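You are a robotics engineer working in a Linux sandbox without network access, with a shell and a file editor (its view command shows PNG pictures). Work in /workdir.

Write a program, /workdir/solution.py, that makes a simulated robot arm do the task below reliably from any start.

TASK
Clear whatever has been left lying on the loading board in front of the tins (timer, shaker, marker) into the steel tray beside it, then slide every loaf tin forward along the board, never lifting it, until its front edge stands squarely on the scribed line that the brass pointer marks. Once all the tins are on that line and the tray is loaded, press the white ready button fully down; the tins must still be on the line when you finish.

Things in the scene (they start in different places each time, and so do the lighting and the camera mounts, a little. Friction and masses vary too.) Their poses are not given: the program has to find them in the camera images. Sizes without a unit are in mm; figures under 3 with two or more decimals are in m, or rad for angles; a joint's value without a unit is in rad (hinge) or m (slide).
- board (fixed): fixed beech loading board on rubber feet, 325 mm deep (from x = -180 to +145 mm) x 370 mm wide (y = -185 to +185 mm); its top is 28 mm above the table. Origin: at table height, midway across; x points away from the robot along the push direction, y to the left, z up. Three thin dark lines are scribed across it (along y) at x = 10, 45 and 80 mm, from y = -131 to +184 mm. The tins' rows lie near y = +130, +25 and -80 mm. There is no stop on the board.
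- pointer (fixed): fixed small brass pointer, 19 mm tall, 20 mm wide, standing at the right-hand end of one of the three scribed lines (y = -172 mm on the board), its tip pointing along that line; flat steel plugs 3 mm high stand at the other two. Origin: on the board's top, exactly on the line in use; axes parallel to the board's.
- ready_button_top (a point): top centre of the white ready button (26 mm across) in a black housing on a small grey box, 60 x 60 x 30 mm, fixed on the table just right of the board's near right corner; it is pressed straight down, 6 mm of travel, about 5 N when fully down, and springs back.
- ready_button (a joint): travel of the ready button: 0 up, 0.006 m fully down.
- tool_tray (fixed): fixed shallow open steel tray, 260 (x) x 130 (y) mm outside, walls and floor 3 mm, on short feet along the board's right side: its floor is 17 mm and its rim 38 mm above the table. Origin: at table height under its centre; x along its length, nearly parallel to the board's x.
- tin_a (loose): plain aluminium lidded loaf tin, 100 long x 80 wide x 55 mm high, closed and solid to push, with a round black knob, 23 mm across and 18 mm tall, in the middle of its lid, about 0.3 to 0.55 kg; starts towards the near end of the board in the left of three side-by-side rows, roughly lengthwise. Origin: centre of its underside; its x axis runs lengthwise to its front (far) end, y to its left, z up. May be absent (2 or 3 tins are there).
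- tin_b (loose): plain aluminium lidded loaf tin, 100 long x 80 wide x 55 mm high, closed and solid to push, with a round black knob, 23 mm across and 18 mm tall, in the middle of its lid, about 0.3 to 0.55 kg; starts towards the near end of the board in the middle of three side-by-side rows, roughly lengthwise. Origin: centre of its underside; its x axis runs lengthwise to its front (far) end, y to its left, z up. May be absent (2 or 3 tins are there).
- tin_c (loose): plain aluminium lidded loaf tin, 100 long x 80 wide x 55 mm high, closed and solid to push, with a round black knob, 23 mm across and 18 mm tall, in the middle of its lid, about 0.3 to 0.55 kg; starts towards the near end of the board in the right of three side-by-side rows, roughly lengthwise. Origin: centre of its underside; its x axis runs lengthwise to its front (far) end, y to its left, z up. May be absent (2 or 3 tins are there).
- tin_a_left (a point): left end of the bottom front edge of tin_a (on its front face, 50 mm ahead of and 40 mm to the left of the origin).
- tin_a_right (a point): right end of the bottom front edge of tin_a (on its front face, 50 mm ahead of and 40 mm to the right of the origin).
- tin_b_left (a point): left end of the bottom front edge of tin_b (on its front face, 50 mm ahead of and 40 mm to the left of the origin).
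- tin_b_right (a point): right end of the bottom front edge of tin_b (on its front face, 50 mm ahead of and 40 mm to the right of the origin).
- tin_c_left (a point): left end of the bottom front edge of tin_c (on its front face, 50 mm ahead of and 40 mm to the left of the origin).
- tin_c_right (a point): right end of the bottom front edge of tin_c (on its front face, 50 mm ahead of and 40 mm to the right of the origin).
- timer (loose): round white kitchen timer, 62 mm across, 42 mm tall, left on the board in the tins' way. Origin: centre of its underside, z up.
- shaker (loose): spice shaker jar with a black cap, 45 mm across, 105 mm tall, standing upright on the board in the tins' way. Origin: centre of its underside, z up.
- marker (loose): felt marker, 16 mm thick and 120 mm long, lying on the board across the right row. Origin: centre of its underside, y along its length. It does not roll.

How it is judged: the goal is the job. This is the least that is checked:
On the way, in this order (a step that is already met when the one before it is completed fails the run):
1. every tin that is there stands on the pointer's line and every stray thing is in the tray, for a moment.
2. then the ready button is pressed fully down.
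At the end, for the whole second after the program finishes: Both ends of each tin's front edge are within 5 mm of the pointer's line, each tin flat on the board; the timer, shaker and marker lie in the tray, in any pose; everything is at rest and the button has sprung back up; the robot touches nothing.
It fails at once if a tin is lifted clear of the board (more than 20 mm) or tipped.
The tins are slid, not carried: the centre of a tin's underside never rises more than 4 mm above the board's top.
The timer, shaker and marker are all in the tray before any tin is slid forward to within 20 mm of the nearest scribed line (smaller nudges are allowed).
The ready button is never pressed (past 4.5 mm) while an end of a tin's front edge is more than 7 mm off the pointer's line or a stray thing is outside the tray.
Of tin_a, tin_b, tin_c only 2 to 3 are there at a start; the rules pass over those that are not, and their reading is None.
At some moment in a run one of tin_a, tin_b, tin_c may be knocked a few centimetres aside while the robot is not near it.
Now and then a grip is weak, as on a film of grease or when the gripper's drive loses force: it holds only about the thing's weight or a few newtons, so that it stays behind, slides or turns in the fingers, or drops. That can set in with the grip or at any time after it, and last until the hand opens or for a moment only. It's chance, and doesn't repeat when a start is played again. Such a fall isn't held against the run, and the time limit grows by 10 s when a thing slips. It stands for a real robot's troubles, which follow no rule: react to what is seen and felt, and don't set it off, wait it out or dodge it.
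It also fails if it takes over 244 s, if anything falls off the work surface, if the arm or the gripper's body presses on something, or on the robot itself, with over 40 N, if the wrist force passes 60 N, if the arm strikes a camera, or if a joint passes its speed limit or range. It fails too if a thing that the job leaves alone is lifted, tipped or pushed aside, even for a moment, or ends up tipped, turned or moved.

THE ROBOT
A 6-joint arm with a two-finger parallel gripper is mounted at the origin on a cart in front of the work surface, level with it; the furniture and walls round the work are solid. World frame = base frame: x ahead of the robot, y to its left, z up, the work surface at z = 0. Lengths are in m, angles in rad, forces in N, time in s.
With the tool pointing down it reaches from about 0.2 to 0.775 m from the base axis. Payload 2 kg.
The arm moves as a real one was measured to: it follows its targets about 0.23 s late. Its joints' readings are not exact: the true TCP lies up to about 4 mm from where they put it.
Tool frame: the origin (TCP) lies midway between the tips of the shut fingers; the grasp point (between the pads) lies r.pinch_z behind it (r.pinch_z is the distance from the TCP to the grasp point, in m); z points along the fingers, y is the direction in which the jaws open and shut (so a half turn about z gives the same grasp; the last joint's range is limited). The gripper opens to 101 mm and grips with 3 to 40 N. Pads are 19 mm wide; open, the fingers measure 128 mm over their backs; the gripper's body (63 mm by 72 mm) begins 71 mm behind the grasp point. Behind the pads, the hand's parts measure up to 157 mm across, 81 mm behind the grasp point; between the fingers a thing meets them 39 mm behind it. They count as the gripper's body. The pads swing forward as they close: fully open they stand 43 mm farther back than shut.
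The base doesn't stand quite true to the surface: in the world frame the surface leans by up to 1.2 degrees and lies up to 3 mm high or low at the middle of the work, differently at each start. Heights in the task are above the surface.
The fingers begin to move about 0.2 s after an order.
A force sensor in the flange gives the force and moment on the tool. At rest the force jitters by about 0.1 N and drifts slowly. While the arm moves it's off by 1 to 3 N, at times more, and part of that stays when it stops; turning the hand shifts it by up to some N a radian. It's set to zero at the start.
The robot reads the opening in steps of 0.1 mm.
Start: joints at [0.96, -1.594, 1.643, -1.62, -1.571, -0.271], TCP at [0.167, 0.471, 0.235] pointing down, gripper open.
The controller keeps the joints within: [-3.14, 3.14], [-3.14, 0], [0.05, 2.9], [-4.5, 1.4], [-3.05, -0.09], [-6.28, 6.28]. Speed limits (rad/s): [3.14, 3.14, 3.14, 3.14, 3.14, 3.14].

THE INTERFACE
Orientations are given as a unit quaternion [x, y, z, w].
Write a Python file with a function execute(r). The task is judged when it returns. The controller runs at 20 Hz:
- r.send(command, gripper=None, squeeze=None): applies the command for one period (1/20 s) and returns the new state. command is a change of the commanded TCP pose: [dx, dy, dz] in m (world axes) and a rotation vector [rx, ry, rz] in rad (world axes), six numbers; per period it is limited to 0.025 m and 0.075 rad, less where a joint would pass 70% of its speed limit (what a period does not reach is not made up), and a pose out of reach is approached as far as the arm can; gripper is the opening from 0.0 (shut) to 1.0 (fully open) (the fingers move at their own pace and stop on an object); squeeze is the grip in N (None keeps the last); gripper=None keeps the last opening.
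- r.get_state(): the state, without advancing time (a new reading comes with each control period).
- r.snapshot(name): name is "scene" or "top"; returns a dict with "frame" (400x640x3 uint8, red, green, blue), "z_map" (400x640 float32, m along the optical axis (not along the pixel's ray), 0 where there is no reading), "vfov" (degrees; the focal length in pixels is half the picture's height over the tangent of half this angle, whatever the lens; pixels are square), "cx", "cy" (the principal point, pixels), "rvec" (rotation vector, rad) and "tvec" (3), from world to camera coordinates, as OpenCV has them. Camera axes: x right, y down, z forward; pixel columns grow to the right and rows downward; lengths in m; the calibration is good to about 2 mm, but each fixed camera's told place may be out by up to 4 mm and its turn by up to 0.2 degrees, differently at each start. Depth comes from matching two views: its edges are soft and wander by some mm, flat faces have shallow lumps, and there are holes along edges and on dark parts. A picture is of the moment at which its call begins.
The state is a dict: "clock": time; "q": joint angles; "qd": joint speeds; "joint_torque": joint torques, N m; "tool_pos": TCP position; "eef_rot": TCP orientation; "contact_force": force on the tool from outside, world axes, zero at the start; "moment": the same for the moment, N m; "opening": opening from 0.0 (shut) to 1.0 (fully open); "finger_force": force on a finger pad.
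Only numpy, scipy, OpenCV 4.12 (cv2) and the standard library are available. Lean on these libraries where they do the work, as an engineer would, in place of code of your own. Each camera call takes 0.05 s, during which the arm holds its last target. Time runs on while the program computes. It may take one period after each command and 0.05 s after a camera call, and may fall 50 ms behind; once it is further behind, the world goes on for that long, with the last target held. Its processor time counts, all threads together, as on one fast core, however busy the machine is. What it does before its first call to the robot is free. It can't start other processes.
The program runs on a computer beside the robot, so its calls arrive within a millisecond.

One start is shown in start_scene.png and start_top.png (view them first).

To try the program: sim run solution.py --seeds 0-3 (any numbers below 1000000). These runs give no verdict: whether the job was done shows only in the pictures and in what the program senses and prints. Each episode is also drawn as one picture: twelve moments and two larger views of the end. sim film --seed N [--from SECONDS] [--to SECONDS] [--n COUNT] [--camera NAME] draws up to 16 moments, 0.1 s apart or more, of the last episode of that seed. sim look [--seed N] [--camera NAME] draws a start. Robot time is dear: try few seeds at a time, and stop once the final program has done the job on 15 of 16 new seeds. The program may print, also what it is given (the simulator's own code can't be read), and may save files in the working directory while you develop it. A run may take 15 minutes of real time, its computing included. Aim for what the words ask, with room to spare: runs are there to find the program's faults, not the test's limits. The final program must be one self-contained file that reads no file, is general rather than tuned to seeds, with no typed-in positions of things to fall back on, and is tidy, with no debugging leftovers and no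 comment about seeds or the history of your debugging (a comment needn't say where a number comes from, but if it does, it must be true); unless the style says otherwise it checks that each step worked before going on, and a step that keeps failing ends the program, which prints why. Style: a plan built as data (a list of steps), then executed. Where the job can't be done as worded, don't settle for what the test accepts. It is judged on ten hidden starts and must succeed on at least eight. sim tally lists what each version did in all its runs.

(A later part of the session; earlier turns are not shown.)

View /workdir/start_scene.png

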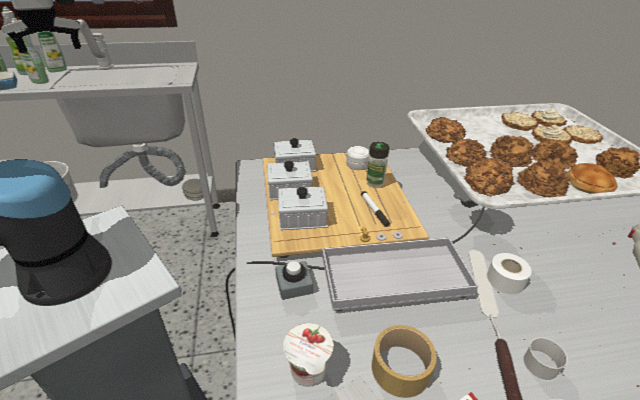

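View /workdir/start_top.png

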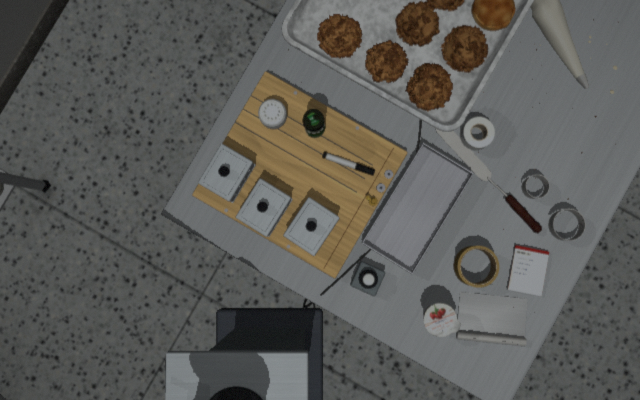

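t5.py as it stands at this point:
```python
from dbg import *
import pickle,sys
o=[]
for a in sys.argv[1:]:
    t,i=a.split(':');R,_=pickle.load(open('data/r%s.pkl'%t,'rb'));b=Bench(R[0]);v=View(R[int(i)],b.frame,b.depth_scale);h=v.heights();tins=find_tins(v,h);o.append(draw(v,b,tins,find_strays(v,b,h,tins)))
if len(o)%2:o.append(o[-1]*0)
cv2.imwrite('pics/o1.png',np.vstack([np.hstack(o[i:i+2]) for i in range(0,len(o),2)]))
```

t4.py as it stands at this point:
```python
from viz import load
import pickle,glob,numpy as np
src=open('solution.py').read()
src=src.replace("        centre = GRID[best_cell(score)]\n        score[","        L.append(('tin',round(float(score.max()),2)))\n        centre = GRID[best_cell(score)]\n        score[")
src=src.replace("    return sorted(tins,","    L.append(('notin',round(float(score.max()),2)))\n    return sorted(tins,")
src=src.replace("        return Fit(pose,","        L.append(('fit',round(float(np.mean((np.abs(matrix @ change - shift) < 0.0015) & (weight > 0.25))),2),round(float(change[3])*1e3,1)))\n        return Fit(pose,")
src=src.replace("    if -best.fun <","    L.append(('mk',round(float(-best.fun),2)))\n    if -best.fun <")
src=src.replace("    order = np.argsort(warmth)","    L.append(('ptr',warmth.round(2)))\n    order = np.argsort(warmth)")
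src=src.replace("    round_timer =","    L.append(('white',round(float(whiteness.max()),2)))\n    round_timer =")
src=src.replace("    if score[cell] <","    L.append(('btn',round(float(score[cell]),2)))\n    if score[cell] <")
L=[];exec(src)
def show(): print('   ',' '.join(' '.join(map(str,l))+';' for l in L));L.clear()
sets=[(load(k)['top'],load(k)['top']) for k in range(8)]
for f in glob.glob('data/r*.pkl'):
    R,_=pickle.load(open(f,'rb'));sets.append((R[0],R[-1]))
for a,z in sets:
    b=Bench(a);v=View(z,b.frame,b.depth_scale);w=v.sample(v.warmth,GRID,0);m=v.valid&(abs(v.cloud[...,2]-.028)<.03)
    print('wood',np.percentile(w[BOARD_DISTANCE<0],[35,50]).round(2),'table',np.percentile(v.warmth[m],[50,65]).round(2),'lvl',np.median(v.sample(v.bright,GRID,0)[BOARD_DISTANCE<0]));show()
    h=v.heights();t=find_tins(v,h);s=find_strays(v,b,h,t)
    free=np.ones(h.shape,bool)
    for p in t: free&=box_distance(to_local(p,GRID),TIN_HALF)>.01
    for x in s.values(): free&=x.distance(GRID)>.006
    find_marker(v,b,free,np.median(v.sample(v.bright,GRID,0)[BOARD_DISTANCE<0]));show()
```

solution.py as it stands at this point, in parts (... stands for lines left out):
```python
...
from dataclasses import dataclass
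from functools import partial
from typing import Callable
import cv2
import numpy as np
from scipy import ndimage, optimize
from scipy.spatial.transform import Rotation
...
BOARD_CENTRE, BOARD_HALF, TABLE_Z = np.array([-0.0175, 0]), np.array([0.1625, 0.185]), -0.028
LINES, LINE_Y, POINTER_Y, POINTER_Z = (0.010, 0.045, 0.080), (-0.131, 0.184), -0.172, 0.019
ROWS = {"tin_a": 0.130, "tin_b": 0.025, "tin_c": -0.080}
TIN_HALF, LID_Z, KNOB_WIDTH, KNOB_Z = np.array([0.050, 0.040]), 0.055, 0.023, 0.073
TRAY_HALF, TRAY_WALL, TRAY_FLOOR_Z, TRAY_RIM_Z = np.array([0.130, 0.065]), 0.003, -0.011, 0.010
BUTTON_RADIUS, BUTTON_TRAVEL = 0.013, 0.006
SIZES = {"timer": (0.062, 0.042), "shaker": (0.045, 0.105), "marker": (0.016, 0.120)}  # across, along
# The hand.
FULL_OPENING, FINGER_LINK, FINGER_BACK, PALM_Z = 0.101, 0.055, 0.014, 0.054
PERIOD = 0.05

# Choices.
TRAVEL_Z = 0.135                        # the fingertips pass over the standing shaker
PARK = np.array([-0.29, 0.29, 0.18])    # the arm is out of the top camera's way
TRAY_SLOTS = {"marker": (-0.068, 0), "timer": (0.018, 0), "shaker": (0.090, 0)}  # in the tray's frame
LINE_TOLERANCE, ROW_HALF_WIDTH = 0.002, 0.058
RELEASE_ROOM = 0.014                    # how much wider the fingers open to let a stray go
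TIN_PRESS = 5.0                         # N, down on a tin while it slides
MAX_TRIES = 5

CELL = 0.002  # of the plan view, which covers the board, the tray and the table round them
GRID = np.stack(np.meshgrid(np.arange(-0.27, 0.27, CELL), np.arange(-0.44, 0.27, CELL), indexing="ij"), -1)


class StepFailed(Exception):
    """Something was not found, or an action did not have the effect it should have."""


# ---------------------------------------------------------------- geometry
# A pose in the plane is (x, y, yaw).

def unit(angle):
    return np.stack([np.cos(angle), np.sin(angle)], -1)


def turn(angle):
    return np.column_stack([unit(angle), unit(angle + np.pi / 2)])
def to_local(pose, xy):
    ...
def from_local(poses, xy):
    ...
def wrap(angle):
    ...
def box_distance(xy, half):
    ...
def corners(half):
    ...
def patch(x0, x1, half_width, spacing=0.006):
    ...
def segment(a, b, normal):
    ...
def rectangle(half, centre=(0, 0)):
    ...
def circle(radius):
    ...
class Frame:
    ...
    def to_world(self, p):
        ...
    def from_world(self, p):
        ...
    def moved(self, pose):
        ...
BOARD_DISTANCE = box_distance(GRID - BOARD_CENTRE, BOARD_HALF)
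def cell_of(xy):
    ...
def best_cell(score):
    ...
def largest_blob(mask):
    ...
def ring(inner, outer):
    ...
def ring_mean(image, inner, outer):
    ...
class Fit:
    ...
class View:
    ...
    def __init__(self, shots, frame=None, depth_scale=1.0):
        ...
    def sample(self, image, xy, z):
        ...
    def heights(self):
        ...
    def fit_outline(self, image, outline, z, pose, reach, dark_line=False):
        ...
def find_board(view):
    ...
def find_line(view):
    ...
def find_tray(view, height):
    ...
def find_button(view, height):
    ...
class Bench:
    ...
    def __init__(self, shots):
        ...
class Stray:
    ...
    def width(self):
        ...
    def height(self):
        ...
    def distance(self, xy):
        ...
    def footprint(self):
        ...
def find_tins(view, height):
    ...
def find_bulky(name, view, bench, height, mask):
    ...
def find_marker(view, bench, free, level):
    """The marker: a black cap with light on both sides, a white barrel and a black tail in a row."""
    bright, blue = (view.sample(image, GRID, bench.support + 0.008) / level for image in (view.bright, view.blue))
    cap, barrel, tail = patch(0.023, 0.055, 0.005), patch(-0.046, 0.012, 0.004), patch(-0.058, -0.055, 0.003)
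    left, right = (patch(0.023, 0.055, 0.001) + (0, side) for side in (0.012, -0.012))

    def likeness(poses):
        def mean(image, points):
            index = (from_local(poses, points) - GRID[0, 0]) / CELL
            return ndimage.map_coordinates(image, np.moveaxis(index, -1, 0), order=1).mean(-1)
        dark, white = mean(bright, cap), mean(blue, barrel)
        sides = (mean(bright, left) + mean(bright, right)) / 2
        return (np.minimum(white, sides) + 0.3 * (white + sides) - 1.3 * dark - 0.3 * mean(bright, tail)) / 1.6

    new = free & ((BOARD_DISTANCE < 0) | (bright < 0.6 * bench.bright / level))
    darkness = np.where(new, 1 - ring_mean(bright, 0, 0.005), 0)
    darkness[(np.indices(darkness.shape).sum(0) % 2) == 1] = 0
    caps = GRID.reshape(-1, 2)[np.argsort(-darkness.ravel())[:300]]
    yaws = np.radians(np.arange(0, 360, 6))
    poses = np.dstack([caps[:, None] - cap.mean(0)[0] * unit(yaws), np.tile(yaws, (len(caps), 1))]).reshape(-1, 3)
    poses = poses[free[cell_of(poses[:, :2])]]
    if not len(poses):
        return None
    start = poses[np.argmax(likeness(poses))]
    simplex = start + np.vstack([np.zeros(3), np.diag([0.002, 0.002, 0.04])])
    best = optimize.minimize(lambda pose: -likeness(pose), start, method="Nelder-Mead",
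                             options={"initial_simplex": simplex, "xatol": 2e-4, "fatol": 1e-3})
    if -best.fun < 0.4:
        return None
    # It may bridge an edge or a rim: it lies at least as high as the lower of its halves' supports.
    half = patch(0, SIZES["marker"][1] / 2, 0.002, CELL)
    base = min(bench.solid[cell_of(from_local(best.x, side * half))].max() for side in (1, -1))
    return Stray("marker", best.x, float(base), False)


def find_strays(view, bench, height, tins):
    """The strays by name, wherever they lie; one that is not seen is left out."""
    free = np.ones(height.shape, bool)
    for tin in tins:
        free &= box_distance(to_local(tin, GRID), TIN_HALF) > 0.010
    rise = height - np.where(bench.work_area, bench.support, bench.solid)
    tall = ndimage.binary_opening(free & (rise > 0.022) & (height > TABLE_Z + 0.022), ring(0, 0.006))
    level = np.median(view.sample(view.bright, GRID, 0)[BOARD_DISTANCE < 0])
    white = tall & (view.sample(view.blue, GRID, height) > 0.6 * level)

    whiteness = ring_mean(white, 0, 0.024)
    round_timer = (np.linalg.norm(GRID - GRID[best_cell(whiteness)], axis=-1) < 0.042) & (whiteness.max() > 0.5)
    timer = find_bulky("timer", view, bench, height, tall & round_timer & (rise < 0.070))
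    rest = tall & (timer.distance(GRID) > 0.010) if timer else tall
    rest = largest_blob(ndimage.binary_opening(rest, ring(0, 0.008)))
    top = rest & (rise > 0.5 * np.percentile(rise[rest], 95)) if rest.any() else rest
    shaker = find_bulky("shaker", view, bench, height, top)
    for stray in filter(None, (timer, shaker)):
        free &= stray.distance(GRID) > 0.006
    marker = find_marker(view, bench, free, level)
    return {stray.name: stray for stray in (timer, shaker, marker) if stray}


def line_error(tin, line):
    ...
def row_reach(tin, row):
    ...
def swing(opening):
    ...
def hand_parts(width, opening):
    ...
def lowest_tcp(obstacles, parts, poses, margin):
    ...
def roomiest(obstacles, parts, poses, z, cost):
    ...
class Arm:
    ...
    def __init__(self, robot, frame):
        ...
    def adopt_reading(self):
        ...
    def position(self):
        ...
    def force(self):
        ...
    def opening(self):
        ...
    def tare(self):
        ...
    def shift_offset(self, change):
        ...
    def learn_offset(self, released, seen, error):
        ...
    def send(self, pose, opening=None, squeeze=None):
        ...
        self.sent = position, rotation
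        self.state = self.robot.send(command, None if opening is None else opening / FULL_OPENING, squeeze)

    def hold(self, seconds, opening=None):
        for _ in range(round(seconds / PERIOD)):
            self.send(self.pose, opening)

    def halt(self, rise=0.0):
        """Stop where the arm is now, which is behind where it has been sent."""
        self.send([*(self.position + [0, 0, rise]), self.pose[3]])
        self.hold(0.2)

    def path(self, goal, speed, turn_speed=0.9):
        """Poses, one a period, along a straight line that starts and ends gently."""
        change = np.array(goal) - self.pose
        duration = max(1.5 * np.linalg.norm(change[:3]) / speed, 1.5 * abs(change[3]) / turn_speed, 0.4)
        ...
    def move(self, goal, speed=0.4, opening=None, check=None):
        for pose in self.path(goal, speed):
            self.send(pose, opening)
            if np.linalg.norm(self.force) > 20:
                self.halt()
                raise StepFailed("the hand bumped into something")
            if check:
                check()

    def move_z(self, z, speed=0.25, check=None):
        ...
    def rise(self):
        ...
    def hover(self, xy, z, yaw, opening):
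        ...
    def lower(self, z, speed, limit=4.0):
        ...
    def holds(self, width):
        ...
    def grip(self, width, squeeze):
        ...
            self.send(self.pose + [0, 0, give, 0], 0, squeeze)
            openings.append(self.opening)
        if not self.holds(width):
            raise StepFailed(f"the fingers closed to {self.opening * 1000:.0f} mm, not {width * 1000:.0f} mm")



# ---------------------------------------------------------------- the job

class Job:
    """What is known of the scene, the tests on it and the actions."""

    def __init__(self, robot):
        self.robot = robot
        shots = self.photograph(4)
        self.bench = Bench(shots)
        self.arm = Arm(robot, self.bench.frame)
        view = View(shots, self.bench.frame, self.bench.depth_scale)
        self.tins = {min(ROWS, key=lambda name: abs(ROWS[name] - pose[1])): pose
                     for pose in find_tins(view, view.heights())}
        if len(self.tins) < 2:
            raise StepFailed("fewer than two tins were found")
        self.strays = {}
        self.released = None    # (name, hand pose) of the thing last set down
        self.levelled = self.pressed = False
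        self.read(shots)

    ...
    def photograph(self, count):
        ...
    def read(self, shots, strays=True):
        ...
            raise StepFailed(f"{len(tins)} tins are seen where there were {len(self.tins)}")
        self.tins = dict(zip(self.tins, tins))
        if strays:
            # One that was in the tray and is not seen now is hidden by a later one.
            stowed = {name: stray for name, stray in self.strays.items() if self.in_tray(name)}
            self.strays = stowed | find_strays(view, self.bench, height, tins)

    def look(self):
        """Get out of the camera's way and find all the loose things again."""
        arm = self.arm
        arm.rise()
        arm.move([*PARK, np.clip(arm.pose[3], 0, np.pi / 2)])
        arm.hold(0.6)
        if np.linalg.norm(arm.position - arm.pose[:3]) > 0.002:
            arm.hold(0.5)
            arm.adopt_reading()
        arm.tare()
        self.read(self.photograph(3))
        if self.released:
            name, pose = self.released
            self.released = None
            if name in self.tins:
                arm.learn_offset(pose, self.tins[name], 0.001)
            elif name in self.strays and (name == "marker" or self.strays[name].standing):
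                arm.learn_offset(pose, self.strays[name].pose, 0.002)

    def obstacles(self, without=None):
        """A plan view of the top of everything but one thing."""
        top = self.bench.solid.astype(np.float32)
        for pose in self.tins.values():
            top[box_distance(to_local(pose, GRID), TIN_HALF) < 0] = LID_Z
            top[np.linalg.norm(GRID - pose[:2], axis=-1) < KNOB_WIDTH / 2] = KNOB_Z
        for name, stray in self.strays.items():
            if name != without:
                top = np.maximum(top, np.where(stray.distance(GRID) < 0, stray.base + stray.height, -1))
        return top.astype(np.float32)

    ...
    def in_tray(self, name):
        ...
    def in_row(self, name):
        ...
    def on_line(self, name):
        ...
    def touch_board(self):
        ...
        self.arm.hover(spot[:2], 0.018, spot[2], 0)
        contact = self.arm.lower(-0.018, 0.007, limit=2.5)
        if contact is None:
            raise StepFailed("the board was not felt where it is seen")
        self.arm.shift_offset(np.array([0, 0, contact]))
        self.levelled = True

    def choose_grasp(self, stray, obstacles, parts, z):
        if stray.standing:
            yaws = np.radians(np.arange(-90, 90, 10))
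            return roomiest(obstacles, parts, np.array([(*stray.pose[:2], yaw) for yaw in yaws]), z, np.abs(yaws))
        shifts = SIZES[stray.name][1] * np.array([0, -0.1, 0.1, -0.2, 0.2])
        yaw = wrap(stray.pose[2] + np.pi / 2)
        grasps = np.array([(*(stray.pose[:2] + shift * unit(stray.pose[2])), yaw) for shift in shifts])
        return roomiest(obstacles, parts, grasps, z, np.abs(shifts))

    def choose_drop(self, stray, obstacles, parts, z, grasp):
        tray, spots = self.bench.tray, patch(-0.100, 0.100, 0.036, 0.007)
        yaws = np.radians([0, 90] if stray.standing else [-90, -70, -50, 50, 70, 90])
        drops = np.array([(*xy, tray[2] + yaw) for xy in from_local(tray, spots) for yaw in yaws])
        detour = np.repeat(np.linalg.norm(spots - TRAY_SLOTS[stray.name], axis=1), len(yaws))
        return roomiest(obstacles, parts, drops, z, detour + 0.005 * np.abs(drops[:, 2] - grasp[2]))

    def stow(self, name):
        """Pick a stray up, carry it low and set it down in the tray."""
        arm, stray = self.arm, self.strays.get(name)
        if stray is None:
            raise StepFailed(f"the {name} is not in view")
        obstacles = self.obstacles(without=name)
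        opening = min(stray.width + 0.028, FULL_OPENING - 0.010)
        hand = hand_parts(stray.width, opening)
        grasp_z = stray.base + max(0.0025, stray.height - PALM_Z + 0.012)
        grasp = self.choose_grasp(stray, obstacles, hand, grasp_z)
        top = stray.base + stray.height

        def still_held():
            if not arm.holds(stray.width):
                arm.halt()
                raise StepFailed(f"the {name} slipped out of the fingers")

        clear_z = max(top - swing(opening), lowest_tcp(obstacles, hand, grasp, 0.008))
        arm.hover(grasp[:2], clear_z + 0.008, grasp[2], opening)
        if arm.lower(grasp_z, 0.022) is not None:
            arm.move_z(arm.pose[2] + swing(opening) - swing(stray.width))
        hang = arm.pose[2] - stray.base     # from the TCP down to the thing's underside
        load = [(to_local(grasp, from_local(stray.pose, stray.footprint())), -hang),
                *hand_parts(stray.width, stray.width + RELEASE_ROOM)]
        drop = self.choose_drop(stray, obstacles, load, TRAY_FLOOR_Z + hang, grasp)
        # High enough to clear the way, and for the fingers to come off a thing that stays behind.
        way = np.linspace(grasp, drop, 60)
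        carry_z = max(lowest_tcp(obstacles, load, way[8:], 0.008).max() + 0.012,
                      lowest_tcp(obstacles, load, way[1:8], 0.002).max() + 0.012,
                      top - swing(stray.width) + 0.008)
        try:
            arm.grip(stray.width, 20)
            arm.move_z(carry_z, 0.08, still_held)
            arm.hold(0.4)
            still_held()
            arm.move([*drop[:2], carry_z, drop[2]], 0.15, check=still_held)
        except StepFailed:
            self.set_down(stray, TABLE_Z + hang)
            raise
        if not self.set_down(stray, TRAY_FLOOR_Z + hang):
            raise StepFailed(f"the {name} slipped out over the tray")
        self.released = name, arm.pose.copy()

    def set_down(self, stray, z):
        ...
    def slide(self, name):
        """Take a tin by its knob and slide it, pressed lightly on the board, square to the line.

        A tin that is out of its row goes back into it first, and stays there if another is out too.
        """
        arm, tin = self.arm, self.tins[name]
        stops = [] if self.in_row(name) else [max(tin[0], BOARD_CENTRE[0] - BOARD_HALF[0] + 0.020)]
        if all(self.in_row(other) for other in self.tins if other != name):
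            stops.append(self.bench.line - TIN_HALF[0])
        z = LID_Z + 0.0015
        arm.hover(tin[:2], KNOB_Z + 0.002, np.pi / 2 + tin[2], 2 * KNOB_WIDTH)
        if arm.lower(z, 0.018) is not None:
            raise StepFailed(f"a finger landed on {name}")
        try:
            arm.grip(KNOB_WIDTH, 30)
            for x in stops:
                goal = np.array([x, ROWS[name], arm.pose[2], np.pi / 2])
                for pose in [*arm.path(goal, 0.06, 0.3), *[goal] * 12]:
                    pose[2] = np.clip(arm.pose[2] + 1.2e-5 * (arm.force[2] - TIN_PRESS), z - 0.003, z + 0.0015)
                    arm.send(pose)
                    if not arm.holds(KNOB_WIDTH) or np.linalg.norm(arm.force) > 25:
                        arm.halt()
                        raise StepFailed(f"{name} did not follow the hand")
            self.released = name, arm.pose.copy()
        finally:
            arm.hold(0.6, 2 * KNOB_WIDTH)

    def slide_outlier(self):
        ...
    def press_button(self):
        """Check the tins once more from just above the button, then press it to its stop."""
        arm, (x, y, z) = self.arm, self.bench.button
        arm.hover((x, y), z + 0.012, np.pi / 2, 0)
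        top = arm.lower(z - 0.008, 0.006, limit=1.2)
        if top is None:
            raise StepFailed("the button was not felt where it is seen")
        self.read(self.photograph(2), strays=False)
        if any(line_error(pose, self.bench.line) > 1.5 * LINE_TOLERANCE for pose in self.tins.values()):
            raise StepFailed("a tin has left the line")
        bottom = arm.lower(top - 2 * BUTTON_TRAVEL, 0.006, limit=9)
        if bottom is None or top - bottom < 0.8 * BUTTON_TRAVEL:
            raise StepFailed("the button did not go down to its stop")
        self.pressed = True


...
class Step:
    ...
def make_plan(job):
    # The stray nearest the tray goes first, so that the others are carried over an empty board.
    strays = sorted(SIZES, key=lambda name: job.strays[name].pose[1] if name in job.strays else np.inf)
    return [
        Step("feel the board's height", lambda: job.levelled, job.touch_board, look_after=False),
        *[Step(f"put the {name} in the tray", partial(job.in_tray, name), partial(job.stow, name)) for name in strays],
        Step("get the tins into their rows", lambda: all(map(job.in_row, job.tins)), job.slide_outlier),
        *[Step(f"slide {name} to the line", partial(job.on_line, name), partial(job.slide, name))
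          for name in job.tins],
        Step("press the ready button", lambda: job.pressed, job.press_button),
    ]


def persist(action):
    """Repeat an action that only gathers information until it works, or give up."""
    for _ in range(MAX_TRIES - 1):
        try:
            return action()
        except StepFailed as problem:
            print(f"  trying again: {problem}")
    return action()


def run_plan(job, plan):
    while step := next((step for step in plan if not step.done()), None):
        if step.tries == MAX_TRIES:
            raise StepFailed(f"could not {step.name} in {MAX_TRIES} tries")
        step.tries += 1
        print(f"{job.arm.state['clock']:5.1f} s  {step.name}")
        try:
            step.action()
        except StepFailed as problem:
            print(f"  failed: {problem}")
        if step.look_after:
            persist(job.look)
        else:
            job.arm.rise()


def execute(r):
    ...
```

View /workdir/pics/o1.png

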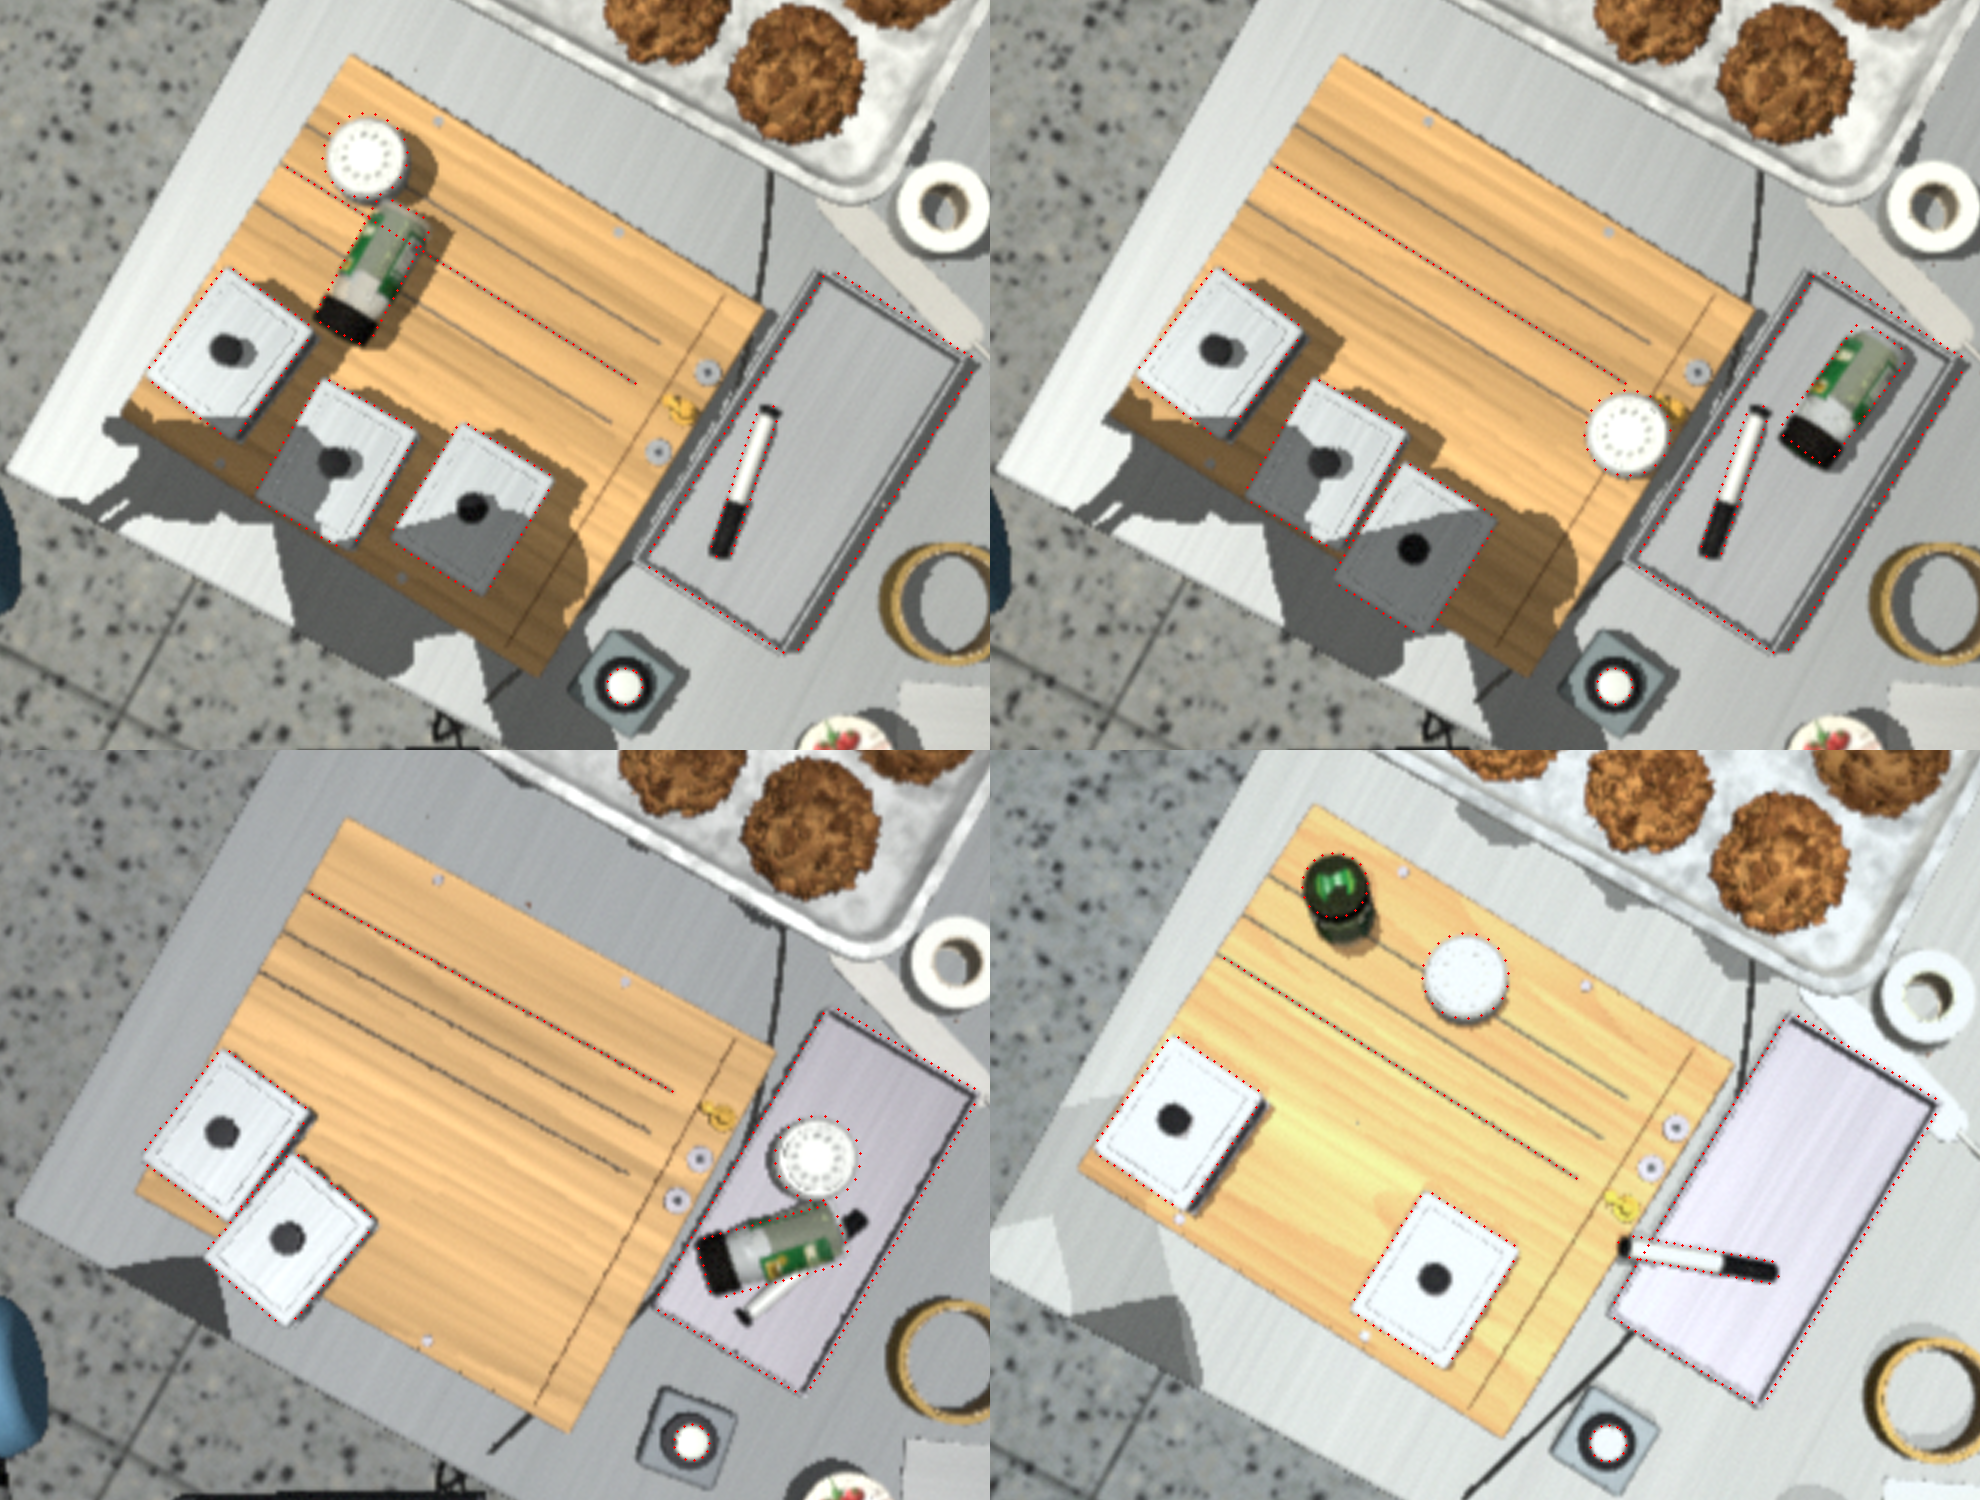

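```bash
cd /workdir; python3 - <<'E'
s=open('solution.py').read()
def rep(a,b):
    global s
    assert s.count(a)==1,a
    s=s.replace(a,b)
rep('''TRAY_SLOTS = {"marker": (-0.068, 0), "timer": (0.018, 0), "shaker": (0.090, 0)}  # in the tray's frame''',
'''# Preferred places in the tray's frame, in the order of loading: the most awkward thing first.
TRAY_SLOTS = {"shaker": (0.090, 0), "timer": (0.018, 0), "marker": (-0.068, 0)}''')
rep('''    # The stray nearest the tray goes first, so that the others are carried over an empty board.
    strays = sorted(SIZES, key=lambda name: job.strays[name].pose[1] if name in job.strays else np.inf)
''','')
rep("partial(job.stow, name)) for name in strays],","partial(job.stow, name))\n          for name in TRAY_SLOTS],")
rep('''    white = tall & (view.sample(view.blue, GRID, height) > 0.6 * level)

    whiteness = ring_mean(white, 0, 0.024)
    round_timer = (np.linalg.norm(GRID - GRID[best_cell(whiteness)], axis=-1) < 0.042) & (whiteness.max() > 0.5)
    timer = find_bulky("timer", view, bench, height, tall & round_timer & (rise < 0.070))
''','''
    # The timer is the only broad patch that is both raised and white, or light grey if it is in shadow.
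    blue, bright = (view.sample(image, GRID, height) / level for image in (view.blue, view.bright))
    whiteness = ring_mean(tall * (blue > 0.75 * bright) * np.interp(blue, (0.2, 0.4, 1), (0, 0.8, 1)), 0, 0.024)
    near = np.linalg.norm(GRID - GRID[best_cell(whiteness)], axis=-1) < 0.042
    timer = find_bulky("timer", view, bench, height, tall & near & (rise < 0.070)) if whiteness.max() > 0.6 else None
''')
rep('''        return (np.minimum(white, sides) + 0.3 * (white + sides) - 1.3 * dark - 0.3 * mean(bright, tail)) / 1.6
''','''        contrast = np.minimum(white, sides) + 0.3 * (white + sides) - 1.3 * dark - 0.3 * mean(bright, tail)
        return contrast / 1.6 / np.maximum(np.maximum(white, sides), 0.5)
''')
rep("[:300]]","[:400]]")
rep("if -best.fun < 0.4:","if -best.fun < 0.45:")
rep('''    def halt(self, rise=0.0):
        """Stop where the arm is now, which is behind where it has been sent."""
        self.send([*(self.position + [0, 0, rise]), self.pose[3]])
''','''    def halt(self, rise=0.0, opening=None):
        """Stop where the arm is now, which is behind where it has been sent."""
        self.send([*(self.position + [0, 0, rise]), self.pose[3]], opening)
''')
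rep('''                self.halt()
                raise StepFailed("the hand bumped''','''                self.halt(rise=0.005)
                raise StepFailed("the hand bumped''')
rep('''class StepFailed(Exception):
    """Something was not found, or an action did not have the effect it should have."""
''','''class StepFailed(Exception):
    """Something was not found, or an action did not have the effect it should have."""


class Dropped(StepFailed):
    """What was being carried is no longer in the hand."""
''')
rep('''                arm.halt()
                raise StepFailed(f"the {name} slipped out of the fingers")
''','''                arm.halt(rise=0.010, opening=opening)
                raise Dropped(f"the {name} slipped out of the fingers")

        def firmly_held():
            still_held()
            if arm.state["finger_force"] < 0.2 * STRAY_SQUEEZE:
                arm.halt()
                raise StepFailed(f"the grip on the {name} is weak")
''')
rep('''                      top - swing(stray.width) + 0.008)
        try:
            arm.grip(stray.width, 20)
            arm.move_z(carry_z, 0.08, still_held)
            arm.hold(0.4)
            still_held()
            arm.move([*drop[:2], carry_z, drop[2]], 0.15, check=still_held)
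        except StepFailed:
            self.set_down(stray, TABLE_Z + hang)
            raise
''','''                      top + 0.006)
        try:
            arm.grip(stray.width, STRAY_SQUEEZE)
            arm.move_z(carry_z, 0.08, firmly_held)
            arm.hold(0.4)
            firmly_held()
            arm.move([*drop[:2], carry_z, drop[2]], 0.15, check=still_held)
        except Dropped:
            raise
        except StepFailed:
            self.set_down(stray, self.bench.support[cell_of(arm.pose[:2])] + hang)
            raise
''')
rep('''raise StepFailed(f"the {name} slipped out over the tray")''','''raise Dropped(f"the {name} slipped out over the tray")''')
rep("TIN_PRESS = 5.0 ","STRAY_SQUEEZE, KNOB_SQUEEZE = 20, 30    # N\nTIN_PRESS = 5.0 ")
rep("arm.grip(KNOB_WIDTH, 30)","arm.grip(KNOB_WIDTH, KNOB_SQUEEZE)")
rep('''[0, 90] if stray.standing else [-90, -70, -50, 50, 70, 90])
        drops = np.array([(*xy, tray[2] + yaw) for xy in from_local(tray, spots) for yaw in yaws])
        detour = np.repeat(np.linalg.norm(spots - TRAY_SLOTS[stray.name], axis=1), len(yaws))
        return roomiest(obstacles, parts, drops, z, detour + 0.005 * np.abs(drops[:, 2] - grasp[2]))
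''','''[0, 90] if stray.standing else np.arange(-90, 91, 18))
        drops = np.array([(*xy, yaw) for xy in spots for yaw in yaws])
        footprint = parts[0][0]
        drops = drops[box_distance(from_local(drops, footprint), TRAY_HALF - TRAY_WALL).max(1) < -0.006]
        detour = np.linalg.norm(drops[:, :2] - TRAY_SLOTS[stray.name], axis=1)
        drops = np.column_stack([from_local(tray, drops[:, :2]), drops[:, 2] + tray[2]])
        return roomiest(obstacles, parts, drops, z, detour + 0.005 * np.abs(drops[:, 2] - grasp[2]))
''')
rep('''    def choose_drop(self, stray, obstacles, parts, z, grasp):
''','''    def choose_drop(self, stray, obstacles, parts, z, grasp):
        """The hand's pose for letting go in the tray; the first of the parts is the stray itself."""
''')
rep('''    def choose_grasp(self, stray, obstacles, parts, z):
''','''    def choose_grasp(self, stray, obstacles, parts, z):
        """The hand's pose in plan: any way round a standing stray, across a lying one."""
''')
a=s.index("    def look(self):");b=s.index("    def obstacles(")
s=s[:a]+'''    def withdraw(self, place):
        arm = self.arm
        arm.rise()
        arm.move([*place, np.clip(arm.pose[3], 0, np.pi / 2)])
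        arm.hold(0.6)
        if np.linalg.norm(arm.position - arm.pose[:3]) > 0.002:
            arm.hold(0.5)
            arm.adopt_reading()
        arm.tare()

    def look(self):
        """Get out of the camera's way and find the loose things again; farther off if one is missing."""
        self.withdraw(PARK)
        try:
            self.read(self.photograph(3))
            complete = len(self.strays) == len(SIZES)
        except StepFailed:
            complete = False
        if not complete:
            self.withdraw(self.start)
            persist(lambda: self.read(self.photograph(3)))
        if self.released:
            name, pose = self.released
            self.released = None
            if name in self.tins:
                self.arm.learn_offset(pose, self.tins[name], 0.001)
            elif name in self.strays and (name == "marker" or self.strays[name].standing):
                self.arm.learn_offset(pose, self.strays[name].pose, 0.002)

'''+s[b:]
rep("        self.arm = Arm(robot, self.bench.frame)\n","        self.arm = Arm(robot, self.bench.frame)\n        self.start = self.arm.position\n")
rep("            persist(job.look)\n","            job.look()\n")
p=s[s.index("def persist(action):"):s.index("def run_plan")]
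s=s.replace(p,"")
rep("# ---------------------------------------------------------------- the job\n\n","# ---------------------------------------------------------------- the job\n\n"+p)
rep("top - bottom < 0.8 * BUTTON_TRAVEL","top - bottom < 0.75 * BUTTON_TRAVEL")
open('solution.py','w').write(s)
E
cat > t6.py <<'E'
import pickle,glob,numpy as np
src=open('solution.py').read()
src=src.replace("    if -best.fun <","    L.append(('mk',round(float(-best.fun),2)))\n    if -best.fun <")
src=src.replace("    near = np.linalg.norm(GRID - GRID[best_cell(whiteness)], axis=-1) < 0.042\n","    near = np.linalg.norm(GRID - GRID[best_cell(whiteness)], axis=-1) < 0.042\n    L.append(('white',round(float(whiteness.max()),2),round(float(whiteness[~near].max()),2)))\n")
L=[];exec(src)
for f in glob.glob('data/r*.pkl'):
    R,_=pickle.load(open(f,'rb'));b=Bench(R[0]);print(f)
    for z in R[:7]+R[-1:]:
        if len(z)==2: continue
        v=View(z,b.frame,b.depth_scale);h=v.heights();t=find_tins(v,h);s=find_strays(v,b,h,t)
        free=np.ones(h.shape,bool)
        for p in t: free&=box_distance(to_local(p,GRID),TIN_HALF)>.01
        for x in s.values(): free&=x.distance(GRID)>.006
        find_marker(v,b,free,np.median(v.sample(v.bright,GRID,0)[BOARD_DISTANCE<0]));print('  ',L,list(s));L.clear()
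E
python3 t6.py; python3 t5.py 178839:-2 191548:-2 187275:-2 182586:-2
```

View /workdir/pics/o1.png

```text
data/r187275.pkl
   [('white', 1.0, 0.22), ('mk', 0.76), ('mk', 0.41)] ['timer', 'shaker', 'marker']
   [('white', 1.0, 0.85), ('mk', 0.81), ('mk', 0.41)] ['timer', 'shaker', 'marker']
   [('white', 1.0, 0.79), ('mk', 0.79), ('mk', 0.41)] ['timer', 'shaker', 'marker']
   [('white', 1.0, 0.21), ('mk', 0.8), ('mk', 0.41)] ['timer', 'shaker', 'marker']
   [('white', 1.0, 0.81), ('mk', 0.8), ('mk', 0.41)] ['timer', 'shaker', 'marker']
   [('white', 1.0, 0.72), ('mk', 0.8), ('mk', 0.41)] ['timer', 'shaker', 'marker']
   [('white', 1.0, 0.72), ('mk', 0.8), ('mk', 0.42)] ['timer', 'shaker', 'marker']
   [('white', 1.0, 0.36), ('mk', 0.79), ('mk', 0.61)] ['timer', 'shaker', 'marker']
data/r182586.pkl
   [('white', 1.0, 0.21), ('mk', 0.75), ('mk', 0.4)] ['timer', 'shaker', 'marker']
   [('white', 1.0, 0.23), ('mk', 0.7), ('mk', 0.4)] ['timer', 'shaker', 'marker']
   [('white', 1.0, 0.19), ('mk', 0.7), ('mk', 0.4)] ['timer', 'shaker', 'marker']
   [('white', 1.0, 0.85), ('mk', 0.7), ('mk', 0.43)] ['timer', 'shaker', 'marker']
   [('white', 1.0, 0.32), ('mk', 0.7), ('mk', 0.43)] ['timer', 'shaker', 'marker']
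   [('white', 1.0, 0.86), ('mk', 0.7), ('mk', 0.44)] ['timer', 'shaker', 'marker']
   [('white', 1.0, 0.31), ('mk', 0.71), ('mk', 0.43)] ['timer', 'shaker', 'marker']
   [('white', 1.0, 0.32), ('mk', 0.7), ('mk', 0.44)] ['timer', 'shaker', 'marker']
data/r178839.pkl
   [('white', 1.0, 0.18), ('mk', 0.79), ('mk', 0.43)] ['timer', 'shaker', 'marker']
   [('white', 1.0, 0.18), ('mk', 0.73), ('mk', 0.47)] ['timer', 'shaker', 'marker']
   [('white', 1.0, 0.67), ('mk', 0.73), ('mk', 0.47)] ['timer', 'shaker', 'marker']
   [('white', 1.0, 0.75), ('mk', 0.7), ('mk', 0.47)] ['timer', 'shaker', 'marker']
   [('white', 1.0, 0.74), ('mk', 0.7), ('mk', 0.48)] ['timer', 'shaker', 'marker']
   [('white', 1.0, 0.76), ('mk', 0.74), ('mk', 0.47)] ['timer', 'shaker', 'marker']
   [('white', 1.0, 0.71), ('mk', 0.73), ('mk', 0.47)] ['timer', 'shaker', 'marker']
   [('white', 1.0, 0.75), ('mk', 0.73), ('mk', 0.48)] ['timer', 'shaker', 'marker']
data/r191548.pkl
   [('white', 1.0, 0.18), ('mk', 0.76), ('mk', 0.39)] ['timer', 'shaker', 'marker']
   [('white', 1.0, 0.19), ('mk', 0.7), ('mk', 0.39)] ['timer', 'shaker', 'marker']
   [('white', 0.99, 0.33), ('mk', 0.7), ('mk', 0.52)] ['timer', 'shaker', 'marker']
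   [('white', 1.0, 0.38), ('mk', 0.7), ('mk', 0.52)] ['timer', 'shaker', 'marker']
   [('white', 1.0, 0.47), ('mk', 0.7), ('mk', 0.51)] ['timer', 'shaker', 'marker']
   [('white', 1.0, 0.45), ('mk', 0.7), ('mk', 0.52)] ['timer', 'shaker', 'marker']
   [('white', 1.0, 0.47), ('mk', 0.7), ('mk', 0.51)] ['timer', 'shaker', 'marker']
   [('white', 1.0, 0.43), ('mk', 0.7), ('mk', 0.52)] ['timer', 'shaker', 'marker']
data/r185893.pkl
   [('white', 1.0, 0.22), ('mk', 0.76), ('mk', 0.44)] ['timer', 'shaker', 'marker']
   [('white', 1.0, 0.22), ('mk', 0.64), ('mk', 0.51)] ['timer', 'shaker', 'marker']
   [('white', 1.0, 0.23), ('mk', 0.78), ('mk', 0.52)] ['timer', 'shaker', 'marker']
   [('white', 1.0, 0.23), ('mk', 0.78), ('mk', 0.52)] ['timer', 'shaker', 'marker']
   [('white', 1.0, 0.3), ('mk', 0.78), ('mk', 0.52)] ['timer', 'shaker', 'marker']
   [('white', 1.0, 0.81), ('mk', 0.78), ('mk', 0.52)] ['timer', 'shaker', 'marker']
   [('white', 1.0, 0.74), ('mk', 0.52), ('mk', 0.48)] ['timer', 'shaker', 'marker']
   [('white', 1.0, 0.79), ('mk', 0.5), ('mk', 0.48)] ['timer', 'shaker', 'marker']
```

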